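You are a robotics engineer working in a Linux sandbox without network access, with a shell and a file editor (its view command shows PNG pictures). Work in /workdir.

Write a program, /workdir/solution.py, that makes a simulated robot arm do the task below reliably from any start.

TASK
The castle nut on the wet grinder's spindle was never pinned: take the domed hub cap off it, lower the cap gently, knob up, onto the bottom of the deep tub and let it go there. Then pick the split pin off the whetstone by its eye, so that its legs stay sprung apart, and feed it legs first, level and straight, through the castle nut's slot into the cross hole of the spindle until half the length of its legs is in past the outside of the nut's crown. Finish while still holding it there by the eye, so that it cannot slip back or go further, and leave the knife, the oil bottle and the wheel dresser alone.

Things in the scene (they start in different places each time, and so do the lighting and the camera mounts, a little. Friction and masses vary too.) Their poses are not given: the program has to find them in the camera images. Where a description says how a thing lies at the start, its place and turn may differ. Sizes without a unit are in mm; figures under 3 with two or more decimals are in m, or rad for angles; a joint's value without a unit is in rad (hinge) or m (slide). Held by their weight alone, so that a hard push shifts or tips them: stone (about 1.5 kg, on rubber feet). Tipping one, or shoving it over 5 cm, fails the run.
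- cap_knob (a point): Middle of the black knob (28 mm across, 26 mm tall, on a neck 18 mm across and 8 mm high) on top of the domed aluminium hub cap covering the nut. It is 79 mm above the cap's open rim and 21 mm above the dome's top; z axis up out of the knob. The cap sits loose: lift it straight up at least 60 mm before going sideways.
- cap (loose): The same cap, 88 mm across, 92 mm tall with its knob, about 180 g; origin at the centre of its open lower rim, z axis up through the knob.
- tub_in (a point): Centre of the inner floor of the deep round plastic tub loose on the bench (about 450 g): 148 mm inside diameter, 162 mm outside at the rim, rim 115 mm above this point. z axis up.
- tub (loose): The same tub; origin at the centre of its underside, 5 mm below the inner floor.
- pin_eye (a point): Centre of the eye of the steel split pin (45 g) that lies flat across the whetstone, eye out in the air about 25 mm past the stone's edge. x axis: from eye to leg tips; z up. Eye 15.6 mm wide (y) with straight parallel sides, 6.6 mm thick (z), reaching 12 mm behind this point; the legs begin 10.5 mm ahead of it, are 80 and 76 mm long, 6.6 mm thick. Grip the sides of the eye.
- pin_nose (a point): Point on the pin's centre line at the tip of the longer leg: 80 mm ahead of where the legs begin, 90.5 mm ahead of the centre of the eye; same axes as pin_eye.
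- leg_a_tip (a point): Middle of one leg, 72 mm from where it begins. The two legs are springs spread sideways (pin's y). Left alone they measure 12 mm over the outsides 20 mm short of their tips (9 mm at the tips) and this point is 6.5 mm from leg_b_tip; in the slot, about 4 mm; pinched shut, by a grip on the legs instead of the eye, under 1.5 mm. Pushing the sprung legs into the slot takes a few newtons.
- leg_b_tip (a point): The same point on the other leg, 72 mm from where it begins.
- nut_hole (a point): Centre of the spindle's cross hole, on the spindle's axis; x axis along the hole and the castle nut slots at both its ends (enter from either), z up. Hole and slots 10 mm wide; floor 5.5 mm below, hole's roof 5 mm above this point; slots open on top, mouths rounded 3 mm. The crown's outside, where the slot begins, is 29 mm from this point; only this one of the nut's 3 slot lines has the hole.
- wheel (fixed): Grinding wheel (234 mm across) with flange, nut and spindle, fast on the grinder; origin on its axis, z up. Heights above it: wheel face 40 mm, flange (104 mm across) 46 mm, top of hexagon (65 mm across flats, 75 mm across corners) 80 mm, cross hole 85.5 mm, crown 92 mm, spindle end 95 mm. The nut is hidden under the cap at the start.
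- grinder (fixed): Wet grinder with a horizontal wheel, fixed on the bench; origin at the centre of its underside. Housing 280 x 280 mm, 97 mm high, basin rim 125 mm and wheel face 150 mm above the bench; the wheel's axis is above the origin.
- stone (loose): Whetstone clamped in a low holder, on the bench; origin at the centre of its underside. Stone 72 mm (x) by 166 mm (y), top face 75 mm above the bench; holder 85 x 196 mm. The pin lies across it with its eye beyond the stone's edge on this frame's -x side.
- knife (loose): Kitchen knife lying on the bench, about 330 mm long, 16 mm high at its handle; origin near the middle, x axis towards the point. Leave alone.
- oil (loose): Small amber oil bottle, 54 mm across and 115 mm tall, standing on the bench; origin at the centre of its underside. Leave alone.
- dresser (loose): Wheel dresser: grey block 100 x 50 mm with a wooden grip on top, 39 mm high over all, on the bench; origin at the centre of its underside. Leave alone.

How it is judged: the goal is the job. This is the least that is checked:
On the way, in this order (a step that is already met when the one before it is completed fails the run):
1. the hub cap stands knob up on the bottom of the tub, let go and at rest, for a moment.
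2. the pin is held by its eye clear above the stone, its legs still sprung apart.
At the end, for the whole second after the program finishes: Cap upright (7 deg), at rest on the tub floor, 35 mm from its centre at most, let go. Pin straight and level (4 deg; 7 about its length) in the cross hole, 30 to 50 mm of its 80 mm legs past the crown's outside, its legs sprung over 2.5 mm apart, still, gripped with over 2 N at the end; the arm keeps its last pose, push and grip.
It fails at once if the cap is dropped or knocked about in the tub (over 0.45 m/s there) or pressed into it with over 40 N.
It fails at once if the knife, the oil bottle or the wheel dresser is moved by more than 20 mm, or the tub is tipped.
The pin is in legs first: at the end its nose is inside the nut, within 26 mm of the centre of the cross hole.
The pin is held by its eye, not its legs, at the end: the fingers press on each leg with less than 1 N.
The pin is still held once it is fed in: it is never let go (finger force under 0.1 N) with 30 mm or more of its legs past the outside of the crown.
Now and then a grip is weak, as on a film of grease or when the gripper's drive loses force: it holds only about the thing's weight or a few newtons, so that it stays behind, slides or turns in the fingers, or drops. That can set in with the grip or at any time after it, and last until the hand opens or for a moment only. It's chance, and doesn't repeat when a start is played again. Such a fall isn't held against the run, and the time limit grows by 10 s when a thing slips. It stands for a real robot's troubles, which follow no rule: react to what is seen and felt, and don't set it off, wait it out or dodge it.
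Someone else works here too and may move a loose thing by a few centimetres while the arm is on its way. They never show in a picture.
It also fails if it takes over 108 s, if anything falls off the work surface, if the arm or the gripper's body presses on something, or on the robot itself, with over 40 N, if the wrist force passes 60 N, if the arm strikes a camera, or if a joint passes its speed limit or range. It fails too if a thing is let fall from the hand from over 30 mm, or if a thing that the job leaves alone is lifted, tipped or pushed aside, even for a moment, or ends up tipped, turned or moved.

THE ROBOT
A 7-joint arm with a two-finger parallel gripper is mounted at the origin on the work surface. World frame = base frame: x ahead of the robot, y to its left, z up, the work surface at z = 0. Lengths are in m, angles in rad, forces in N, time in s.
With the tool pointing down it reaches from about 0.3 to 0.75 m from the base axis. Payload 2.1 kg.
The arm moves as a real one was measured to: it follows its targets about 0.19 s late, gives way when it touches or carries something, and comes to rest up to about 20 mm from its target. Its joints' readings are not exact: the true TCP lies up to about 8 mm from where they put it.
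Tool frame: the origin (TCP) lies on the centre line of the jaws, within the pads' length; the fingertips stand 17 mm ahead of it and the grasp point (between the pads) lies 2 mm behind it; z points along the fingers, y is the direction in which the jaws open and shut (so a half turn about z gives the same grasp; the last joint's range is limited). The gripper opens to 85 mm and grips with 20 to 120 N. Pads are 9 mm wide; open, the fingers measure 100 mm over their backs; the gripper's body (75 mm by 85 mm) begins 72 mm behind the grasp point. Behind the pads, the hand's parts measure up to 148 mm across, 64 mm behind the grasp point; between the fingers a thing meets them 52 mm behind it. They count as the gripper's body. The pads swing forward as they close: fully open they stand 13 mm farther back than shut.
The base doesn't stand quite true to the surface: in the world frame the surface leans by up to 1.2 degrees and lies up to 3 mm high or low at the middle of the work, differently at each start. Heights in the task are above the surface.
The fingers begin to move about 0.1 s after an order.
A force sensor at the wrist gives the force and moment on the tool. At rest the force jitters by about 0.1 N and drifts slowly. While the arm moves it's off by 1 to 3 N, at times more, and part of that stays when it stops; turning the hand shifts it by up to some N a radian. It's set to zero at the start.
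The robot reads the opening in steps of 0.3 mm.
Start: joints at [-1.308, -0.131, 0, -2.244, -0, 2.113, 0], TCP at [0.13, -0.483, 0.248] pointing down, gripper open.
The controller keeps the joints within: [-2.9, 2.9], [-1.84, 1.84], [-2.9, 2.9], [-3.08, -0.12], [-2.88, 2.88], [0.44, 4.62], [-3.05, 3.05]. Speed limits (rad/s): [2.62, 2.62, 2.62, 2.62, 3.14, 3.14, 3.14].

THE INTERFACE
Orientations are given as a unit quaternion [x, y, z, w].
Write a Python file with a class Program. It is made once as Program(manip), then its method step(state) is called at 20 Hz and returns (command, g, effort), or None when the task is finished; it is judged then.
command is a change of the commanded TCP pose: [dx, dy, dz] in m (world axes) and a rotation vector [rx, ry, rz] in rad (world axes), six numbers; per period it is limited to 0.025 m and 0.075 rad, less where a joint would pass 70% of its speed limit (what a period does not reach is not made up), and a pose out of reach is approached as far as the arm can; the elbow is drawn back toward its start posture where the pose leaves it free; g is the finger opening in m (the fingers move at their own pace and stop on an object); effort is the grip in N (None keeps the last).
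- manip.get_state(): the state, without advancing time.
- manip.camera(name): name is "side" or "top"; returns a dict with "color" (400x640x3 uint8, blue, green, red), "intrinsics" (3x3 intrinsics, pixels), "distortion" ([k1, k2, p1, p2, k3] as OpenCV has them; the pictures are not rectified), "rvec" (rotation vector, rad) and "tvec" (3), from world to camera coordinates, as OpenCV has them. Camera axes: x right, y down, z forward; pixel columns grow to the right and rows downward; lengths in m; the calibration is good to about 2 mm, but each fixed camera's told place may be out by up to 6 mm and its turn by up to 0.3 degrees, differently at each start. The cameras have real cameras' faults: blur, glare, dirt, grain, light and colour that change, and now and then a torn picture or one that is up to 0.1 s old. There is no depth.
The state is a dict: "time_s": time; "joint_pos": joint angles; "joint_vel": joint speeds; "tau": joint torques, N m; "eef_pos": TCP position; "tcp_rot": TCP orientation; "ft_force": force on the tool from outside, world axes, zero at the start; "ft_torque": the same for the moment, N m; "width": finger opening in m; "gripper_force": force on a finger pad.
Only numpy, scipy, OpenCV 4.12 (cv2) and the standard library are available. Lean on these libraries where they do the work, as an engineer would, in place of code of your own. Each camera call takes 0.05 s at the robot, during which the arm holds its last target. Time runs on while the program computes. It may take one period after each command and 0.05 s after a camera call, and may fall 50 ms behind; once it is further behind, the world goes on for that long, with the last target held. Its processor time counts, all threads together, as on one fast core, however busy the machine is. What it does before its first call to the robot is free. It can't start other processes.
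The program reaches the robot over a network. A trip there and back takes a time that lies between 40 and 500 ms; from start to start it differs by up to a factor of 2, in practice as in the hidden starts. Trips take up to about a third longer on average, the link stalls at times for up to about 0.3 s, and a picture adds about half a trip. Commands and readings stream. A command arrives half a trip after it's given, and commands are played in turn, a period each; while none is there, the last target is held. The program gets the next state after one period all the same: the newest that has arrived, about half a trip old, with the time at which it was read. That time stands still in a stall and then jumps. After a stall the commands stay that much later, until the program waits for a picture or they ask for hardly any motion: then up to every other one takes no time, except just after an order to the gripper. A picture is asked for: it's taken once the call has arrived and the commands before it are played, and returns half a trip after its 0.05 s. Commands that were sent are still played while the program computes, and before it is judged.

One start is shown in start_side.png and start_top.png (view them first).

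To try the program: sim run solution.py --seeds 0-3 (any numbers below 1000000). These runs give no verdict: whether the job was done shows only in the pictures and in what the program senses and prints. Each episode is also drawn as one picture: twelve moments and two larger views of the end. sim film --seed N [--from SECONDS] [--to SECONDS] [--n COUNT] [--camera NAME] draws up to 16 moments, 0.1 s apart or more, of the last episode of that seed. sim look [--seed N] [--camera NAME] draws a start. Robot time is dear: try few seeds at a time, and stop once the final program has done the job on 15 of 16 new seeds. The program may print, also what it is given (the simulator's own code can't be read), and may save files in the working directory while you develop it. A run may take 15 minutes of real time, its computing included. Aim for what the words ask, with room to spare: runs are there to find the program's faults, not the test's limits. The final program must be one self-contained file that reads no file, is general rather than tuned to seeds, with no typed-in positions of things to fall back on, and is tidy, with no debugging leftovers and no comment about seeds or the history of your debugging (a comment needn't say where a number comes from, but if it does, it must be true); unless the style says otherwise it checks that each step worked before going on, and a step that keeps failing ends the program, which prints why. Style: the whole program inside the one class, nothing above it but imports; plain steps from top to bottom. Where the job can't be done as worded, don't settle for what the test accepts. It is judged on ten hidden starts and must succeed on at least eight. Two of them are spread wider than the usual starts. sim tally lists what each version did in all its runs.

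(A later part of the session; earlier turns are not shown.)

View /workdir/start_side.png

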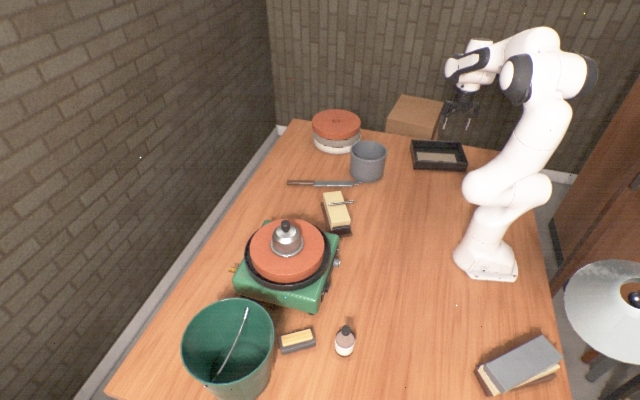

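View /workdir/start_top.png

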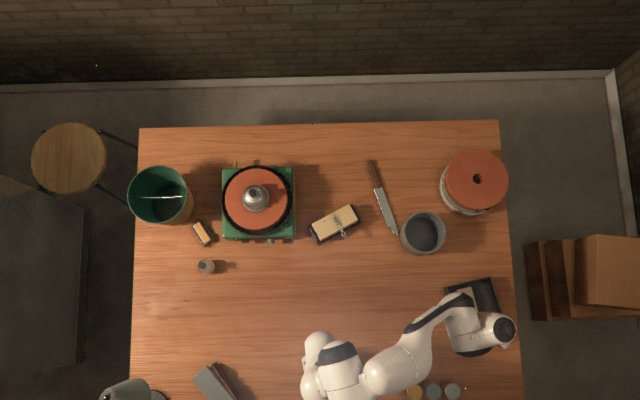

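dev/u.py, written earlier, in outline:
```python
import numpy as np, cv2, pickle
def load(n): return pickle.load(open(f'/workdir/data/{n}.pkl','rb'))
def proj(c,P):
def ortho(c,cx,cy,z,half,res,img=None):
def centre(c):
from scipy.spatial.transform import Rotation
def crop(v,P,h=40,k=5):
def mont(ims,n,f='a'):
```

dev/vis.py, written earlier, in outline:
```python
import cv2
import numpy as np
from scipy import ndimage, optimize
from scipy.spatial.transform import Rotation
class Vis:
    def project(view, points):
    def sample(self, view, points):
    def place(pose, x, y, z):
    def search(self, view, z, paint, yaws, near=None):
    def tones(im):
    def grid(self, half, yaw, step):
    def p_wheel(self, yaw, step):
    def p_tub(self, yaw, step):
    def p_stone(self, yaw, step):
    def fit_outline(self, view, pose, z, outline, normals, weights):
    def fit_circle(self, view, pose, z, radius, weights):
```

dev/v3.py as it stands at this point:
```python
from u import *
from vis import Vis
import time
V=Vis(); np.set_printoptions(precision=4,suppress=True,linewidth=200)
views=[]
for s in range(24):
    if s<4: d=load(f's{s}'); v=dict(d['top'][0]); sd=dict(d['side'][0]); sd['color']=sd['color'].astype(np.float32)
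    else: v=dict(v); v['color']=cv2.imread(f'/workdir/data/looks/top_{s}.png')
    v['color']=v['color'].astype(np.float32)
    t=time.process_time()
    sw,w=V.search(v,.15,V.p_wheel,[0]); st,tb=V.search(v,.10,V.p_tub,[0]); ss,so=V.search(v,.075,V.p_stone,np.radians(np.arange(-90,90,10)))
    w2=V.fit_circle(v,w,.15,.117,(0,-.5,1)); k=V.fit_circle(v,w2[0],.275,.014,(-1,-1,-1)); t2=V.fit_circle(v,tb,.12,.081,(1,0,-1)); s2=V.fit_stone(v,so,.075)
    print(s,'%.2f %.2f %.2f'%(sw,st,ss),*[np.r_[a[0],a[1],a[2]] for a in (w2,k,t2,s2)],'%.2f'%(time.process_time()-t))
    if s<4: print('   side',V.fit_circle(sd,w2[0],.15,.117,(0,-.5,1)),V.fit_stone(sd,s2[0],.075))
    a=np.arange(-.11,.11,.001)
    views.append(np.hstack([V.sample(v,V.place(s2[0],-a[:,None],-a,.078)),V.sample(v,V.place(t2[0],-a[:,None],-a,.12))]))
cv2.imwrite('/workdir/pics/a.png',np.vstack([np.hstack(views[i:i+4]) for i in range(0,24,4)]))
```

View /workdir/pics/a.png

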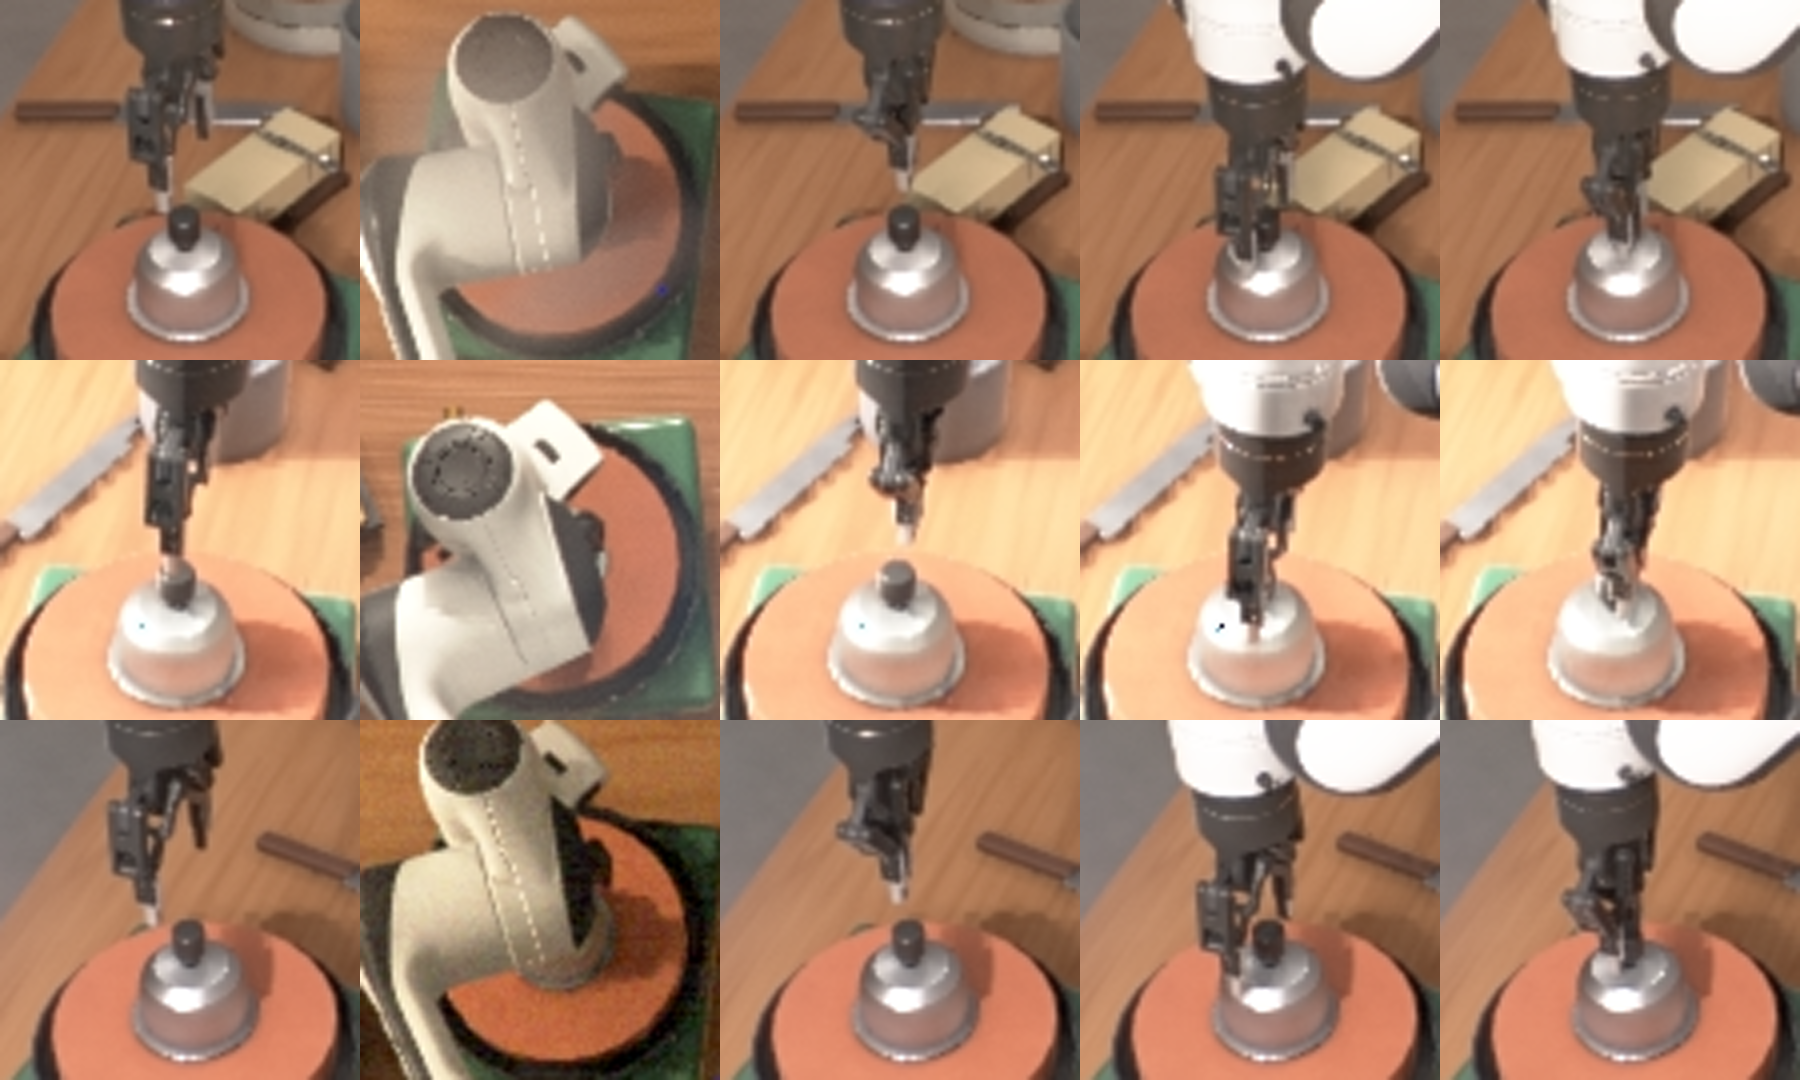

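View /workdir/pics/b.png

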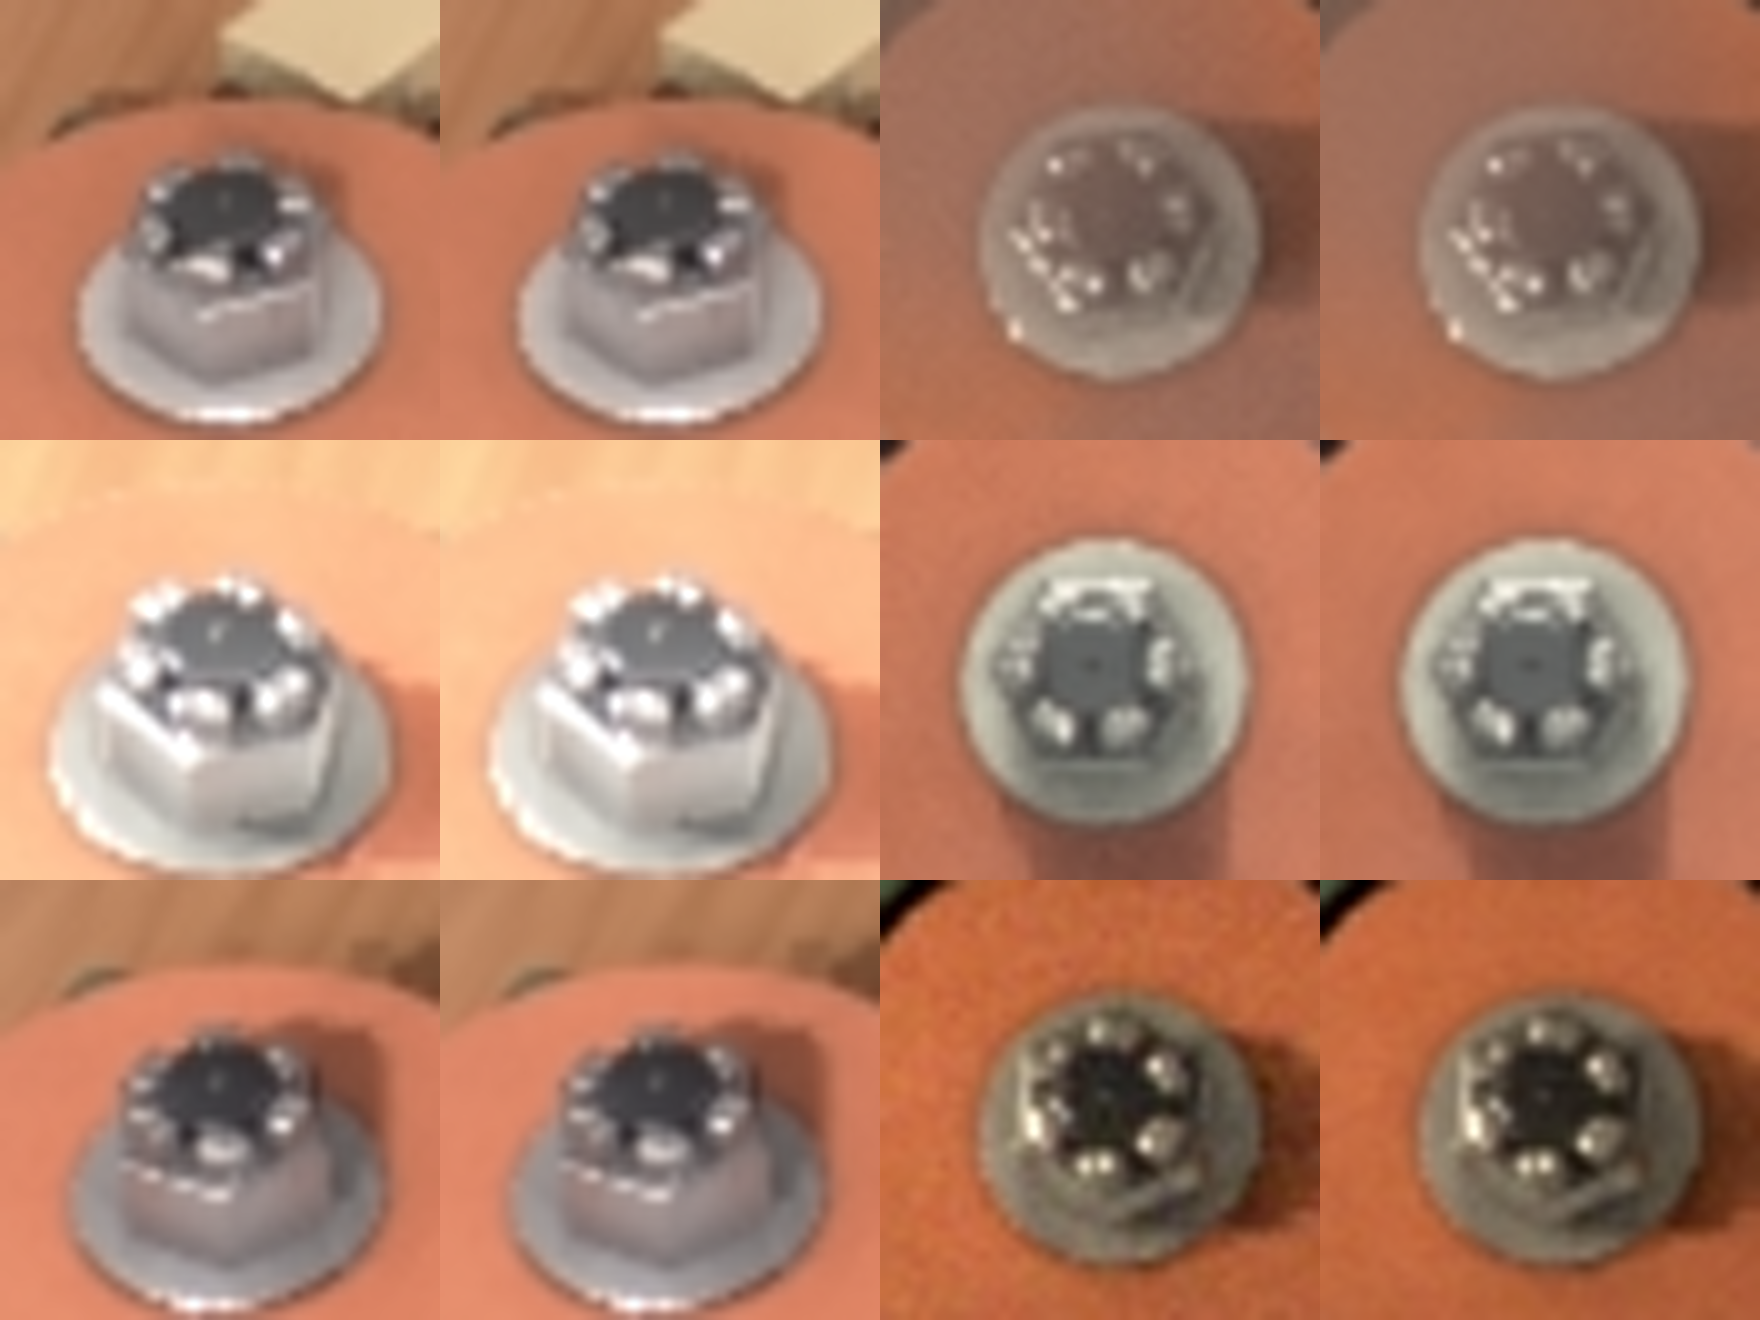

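```bash
cd /workdir; cat >> dev/vis.py <<'E'

    @staticmethod
    def steel(view):
        """The view with each pixel replaced by how much greyer it is than its warm surroundings."""
        color = view["color"]
        around = cv2.medianBlur(color.astype(np.uint8), 13) + np.float32(10)
        ratio = np.minimum(around[..., 0] / around[..., 2], 0.75)
        grey = color[..., 0] - around[..., 0] + 10 - ratio * (color[..., 2] - around[..., 2] + 10)
        return dict(view, color=(25 * np.tanh(grey / 25)).astype(np.float32))

    def pin_model(self):
        x, y = np.meshgrid(np.arange(-22, 102, 0.5), np.arange(-15, 15.1, 0.5), indexing="ij")
        outer = np.interp(x, [-12, -10, -5, 5, 10.5, 68, 88, 89], [0, 5, 7.8, 7.8, 3.5, 6, 4.5, 0], 0, 0)
        wire = (np.abs(y) < outer) & ((np.abs(y) > outer - 3.3) | (x < -8.7))
        shade = ndimage.gaussian_filter(wire.astype(float), 5)[::4, ::4]
        return np.stack([x, y, 0 * x], -1)[::4, ::4] / 1000, shade

    def pin_score(self, steel, pts, shade):
        seen = self.sample(steel, pts.reshape(-1, shade.size, 3))
        seen = seen - seen.mean(1, keepdims=True)
        t = (shade - shade.mean()).ravel()
        return seen @ t / (np.linalg.norm(t) * np.sqrt((seen ** 2).sum(1) + t.size))

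    def pin_on_stone(self, view, stone):
        pts, shade = self.pin_model(); steel = self.steel(view)
        score = lambda p: self.pin_score(steel, self.place(p, pts[..., 0], pts[..., 1], 0.0783), shade)[0]
        tries = [np.r_[self.place(stone, -0.061, y, 0)[:2], stone[2] + a] for y in np.arange(-.075, .075, .003) for a in np.arange(-.3, .31, .06)]
        p = max(tries, key=score); sc = np.array([.002, .002, .03])
        r = optimize.minimize(lambda d: -score(p + d * sc), np.zeros(3), method="Nelder-Mead", options=dict(initial_simplex=np.r_[np.zeros((1, 3)), np.eye(3)], xatol=.05, fatol=1))
        return p + r.x * sc, -r.fun

    def slots(self, view, centre, z=.201):
        a = np.linspace(0, 2 * np.pi, 120, endpoint=False); r = np.arange(.021, .0281, .001)[:, None]
        ring = np.log(self.sample(view, self.place((*centre[:2], 0), r * np.cos(a), r * np.sin(a), z)).mean(2).clip(0) + 10).mean(0)
        h = np.mean(ring * np.exp(6j * a))
        return np.angle(-h) / 6, abs(h)
E
cat > dev/v5.py <<'E'
from u import *
from vis import Vis
import time
V=Vis(); np.set_printoptions(precision=4)
views=[]
for s in range(24):
    if s<4: d=load(f's{s}'); v=dict(d['top'][0])
    else: v=dict(v); v['color']=cv2.imread(f'/workdir/data/looks/top_{s}.png')
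    v['color']=v['color'].astype(np.float32)
    so=V.fit_stone(v,V.search(v,.075,V.p_stone,np.radians(np.arange(-90,90,10)))[1],.075)[0]
    t=time.process_time(); p,sc=V.pin_on_stone(v,so)
    print(s,V.place((0,0,-so[2]),*(p-so)[:2],0)[:2],np.degrees(p[2]-so[2]).round(1),round(sc,2),'%.2f'%(time.process_time()-t))
    a=np.arange(-.03,.11,.0005);b=np.arange(-.03,.03,.0005); P=V.place(p,a[::-1,None],-b,.078)
    im=np.hstack([V.sample(v,P),np.repeat(V.sample(V.steel(v),P)[...,None],3,2)*5+100]); im[220,::4]=255; im[::6,60]=255; im[::6,180]=0; views.append(im)
mont(views,8)
for k,w in ((195055,(.584,.104)),(193655,(.456,.225)),(192835,(.644,.176))):
    log,pics=load(f'e1_{k}')
    for t,v,st in pics:
        if t.startswith('nut'):
            v['color']=v['color'].astype(np.float32)
            c=V.fit_circle(v,w,.15,.117,(0,-.5,1))[0]; f=V.fit_circle(v,c,.155,.052,(1,0,-1)); sp=V.fit_circle(v,f[0],.204,.019,(-1,-1,-1))
            print(k,t,c[:2],f[0][:2],round(f[2],4),sp[0][:2],round(sp[2],4),[np.round((np.degrees(V.slots(v,q)[0]),V.slots(v,q)[1]),2) for q in (c,f[0],sp[0])])
E
python3 dev/v5.py
```

View /workdir/pics/a.png

```text
0 [-0.0649 -0.0315] 4.9 0.66 0.12
1 [-0.0611 -0.02  ] 8.3 0.71 0.11
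2 [-0.063  -0.0005] 3.9 0.79 0.12
3 [-0.061  -0.0154] 1.4 0.79 0.12
4 [-0.0587  0.0367] -3.5 0.56 0.12
5 [-0.0626 -0.0182] -4.8 0.65 0.13
6 [-0.0631 -0.0333] 0.6 0.64 0.12
7 [-0.0625 -0.027 ] -6.6 0.76 0.11
8 [-0.0642  0.0091] -4.1 0.76 0.12
9 [-0.0597 -0.0332] -5.3 0.75 0.12
10 [-0.061  0.026] 8.0 0.74 0.12
11 [-0.0585 -0.0266] 0.5 0.78 0.12
12 [-0.0616  0.0189] -5.8 0.72 0.12
13 [-0.0638  0.0211] 1.0 0.76 0.12
14 [-0.0629 -0.024 ] -1.5 0.66 0.12
15 [-0.0619  0.0292] -1.5 0.68 0.12
16 [-0.0625 -0.0173] -1.0 0.61 0.12
17 [-0.0673 -0.0051] 4.3 0.55 0.12
18 [-0.0592  0.0334] 3.7 0.82 0.12
19 [-0.0682 -0.0336] 2.7 0.66 0.12
20 [-0.0628  0.033 ] 0.9 0.81 0.12
21 [-0.0628  0.0125] -5.6 0.69 0.12
22 [-0.0622 -0.0268] 2.7 0.72 0.12
23 [-0.0652  0.0091] 5.0 0.73 0.12
195055 nut_side [0.5821 0.1069] [0.5829 0.1057] 0.0004 [0.5822 0.1088] 0.0019 [array([6.18, 0.12]), array([6.36, 0.13]), array([7.36, 0.11])]
195055 nut_top [0.5848 0.1011] [0.5856 0.1002] 0.0011 [0.5844 0.1032] 0.0026 [array([7.02, 0.08]), array([6.73, 0.08]), array([8.01, 0.07])]
195055 nut_side [0.5821 0.1069] [0.583  0.1052] 0.0005 [0.5821 0.1086] 0.0018 [array([6.18, 0.12]), array([6.24, 0.12]), array([7.2 , 0.11])]
195055 nut_top [0.5851 0.101 ] [0.5859 0.1003] 0.001 [0.5845 0.1033] 0.0025 [array([7.05, 0.08]), array([6.68, 0.07]), array([8.23, 0.07])]
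195055 nut_side [0.5821 0.107 ] [0.5828 0.1053] 0.0005 [0.5822 0.1087] 0.0018 [array([6.15, 0.12]), array([6.1 , 0.12]), array([7.22, 0.11])]
195055 nut_top [0.5849 0.1011] [0.5859 0.0999] 0.001 [0.5845 0.1036] 0.0026 [array([7.24, 0.08]), array([6.75, 0.07]), array([8.45, 0.06])]
193655 nut_side [0.4568 0.2206] [0.4567 0.22  ] 0.0002 [0.4585 0.2238] 0.0013 [array([-0.41,  0.11]), array([-0.67,  0.11]), array([1.46, 0.11])]
193655 nut_top [0.4549 0.2302] [0.4542 0.2299] 0.0008 [0.4568 0.2299] 0.0019 [array([0.62, 0.13]), array([0.77, 0.12]), array([-0.37,  0.14])]
193655 nut_side [0.4568 0.2204] [0.4567 0.2204] 0.0001 [0.4583 0.2235] 0.0009 [array([-0.49,  0.11]), array([-0.52,  0.11]), array([1.4 , 0.11])]
193655 nut_top [0.455  0.2303] [0.4545 0.2301] 0.0008 [0.457  0.2299] 0.0019 [array([0.78, 0.13]), array([0.87, 0.13]), array([-0.39,  0.14])]
193655 nut_side [0.4568 0.2205] [0.4568 0.2203] 0.0002 [0.4584 0.2235] 0.001 [array([-0.47,  0.11]), array([-0.5 ,  0.11]), array([1.48, 0.11])]
193655 nut_top [0.4549 0.2303] [0.4545 0.2301] 0.0008 [0.4569 0.2299] 0.0019 [array([0.75, 0.13]), array([0.84, 0.13]), array([-0.4 ,  0.14])]
192835 nut_side [0.6449 0.1772] [0.6447 0.1752] 0.0005 [0.6441 0.1766] 0.0016 [array([26.08,  0.09]), array([24.26,  0.1 ]), array([24.87,  0.1 ])]
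192835 nut_top [0.6434 0.1754] [0.6434 0.1749] 0.0005 [0.6421 0.1778] 0.0022 [array([24.18,  0.22]), array([23.91,  0.22]), array([26.03,  0.19])]
192835 nut_side [0.6449 0.1773] [0.6447 0.1752] 0.0006 [0.6442 0.1766] 0.0016 [array([26.1 ,  0.09]), array([24.24,  0.1 ]), array([24.87,  0.1 ])]
192835 nut_top [0.6432 0.1753] [0.6434 0.1745] 0.0005 [0.6424 0.1777] 0.0023 [array([24.26,  0.22]), array([23.78,  0.22]), array([26.21,  0.2 ])]
192835 nut_side [0.6449 0.1772] [0.6448 0.1752] 0.0005 [0.6442 0.1767] 0.0016 [array([26.08,  0.09]), array([24.44,  0.1 ]), array([25.03,  0.1 ])]
192835 nut_top [0.6435 0.1753] [0.6431 0.1742] 0.0007 [0.6421 0.1776] 0.0021 [array([24.26,  0.22]), array([23.91,  0.21]), array([26.32,  0.2 ])]
```

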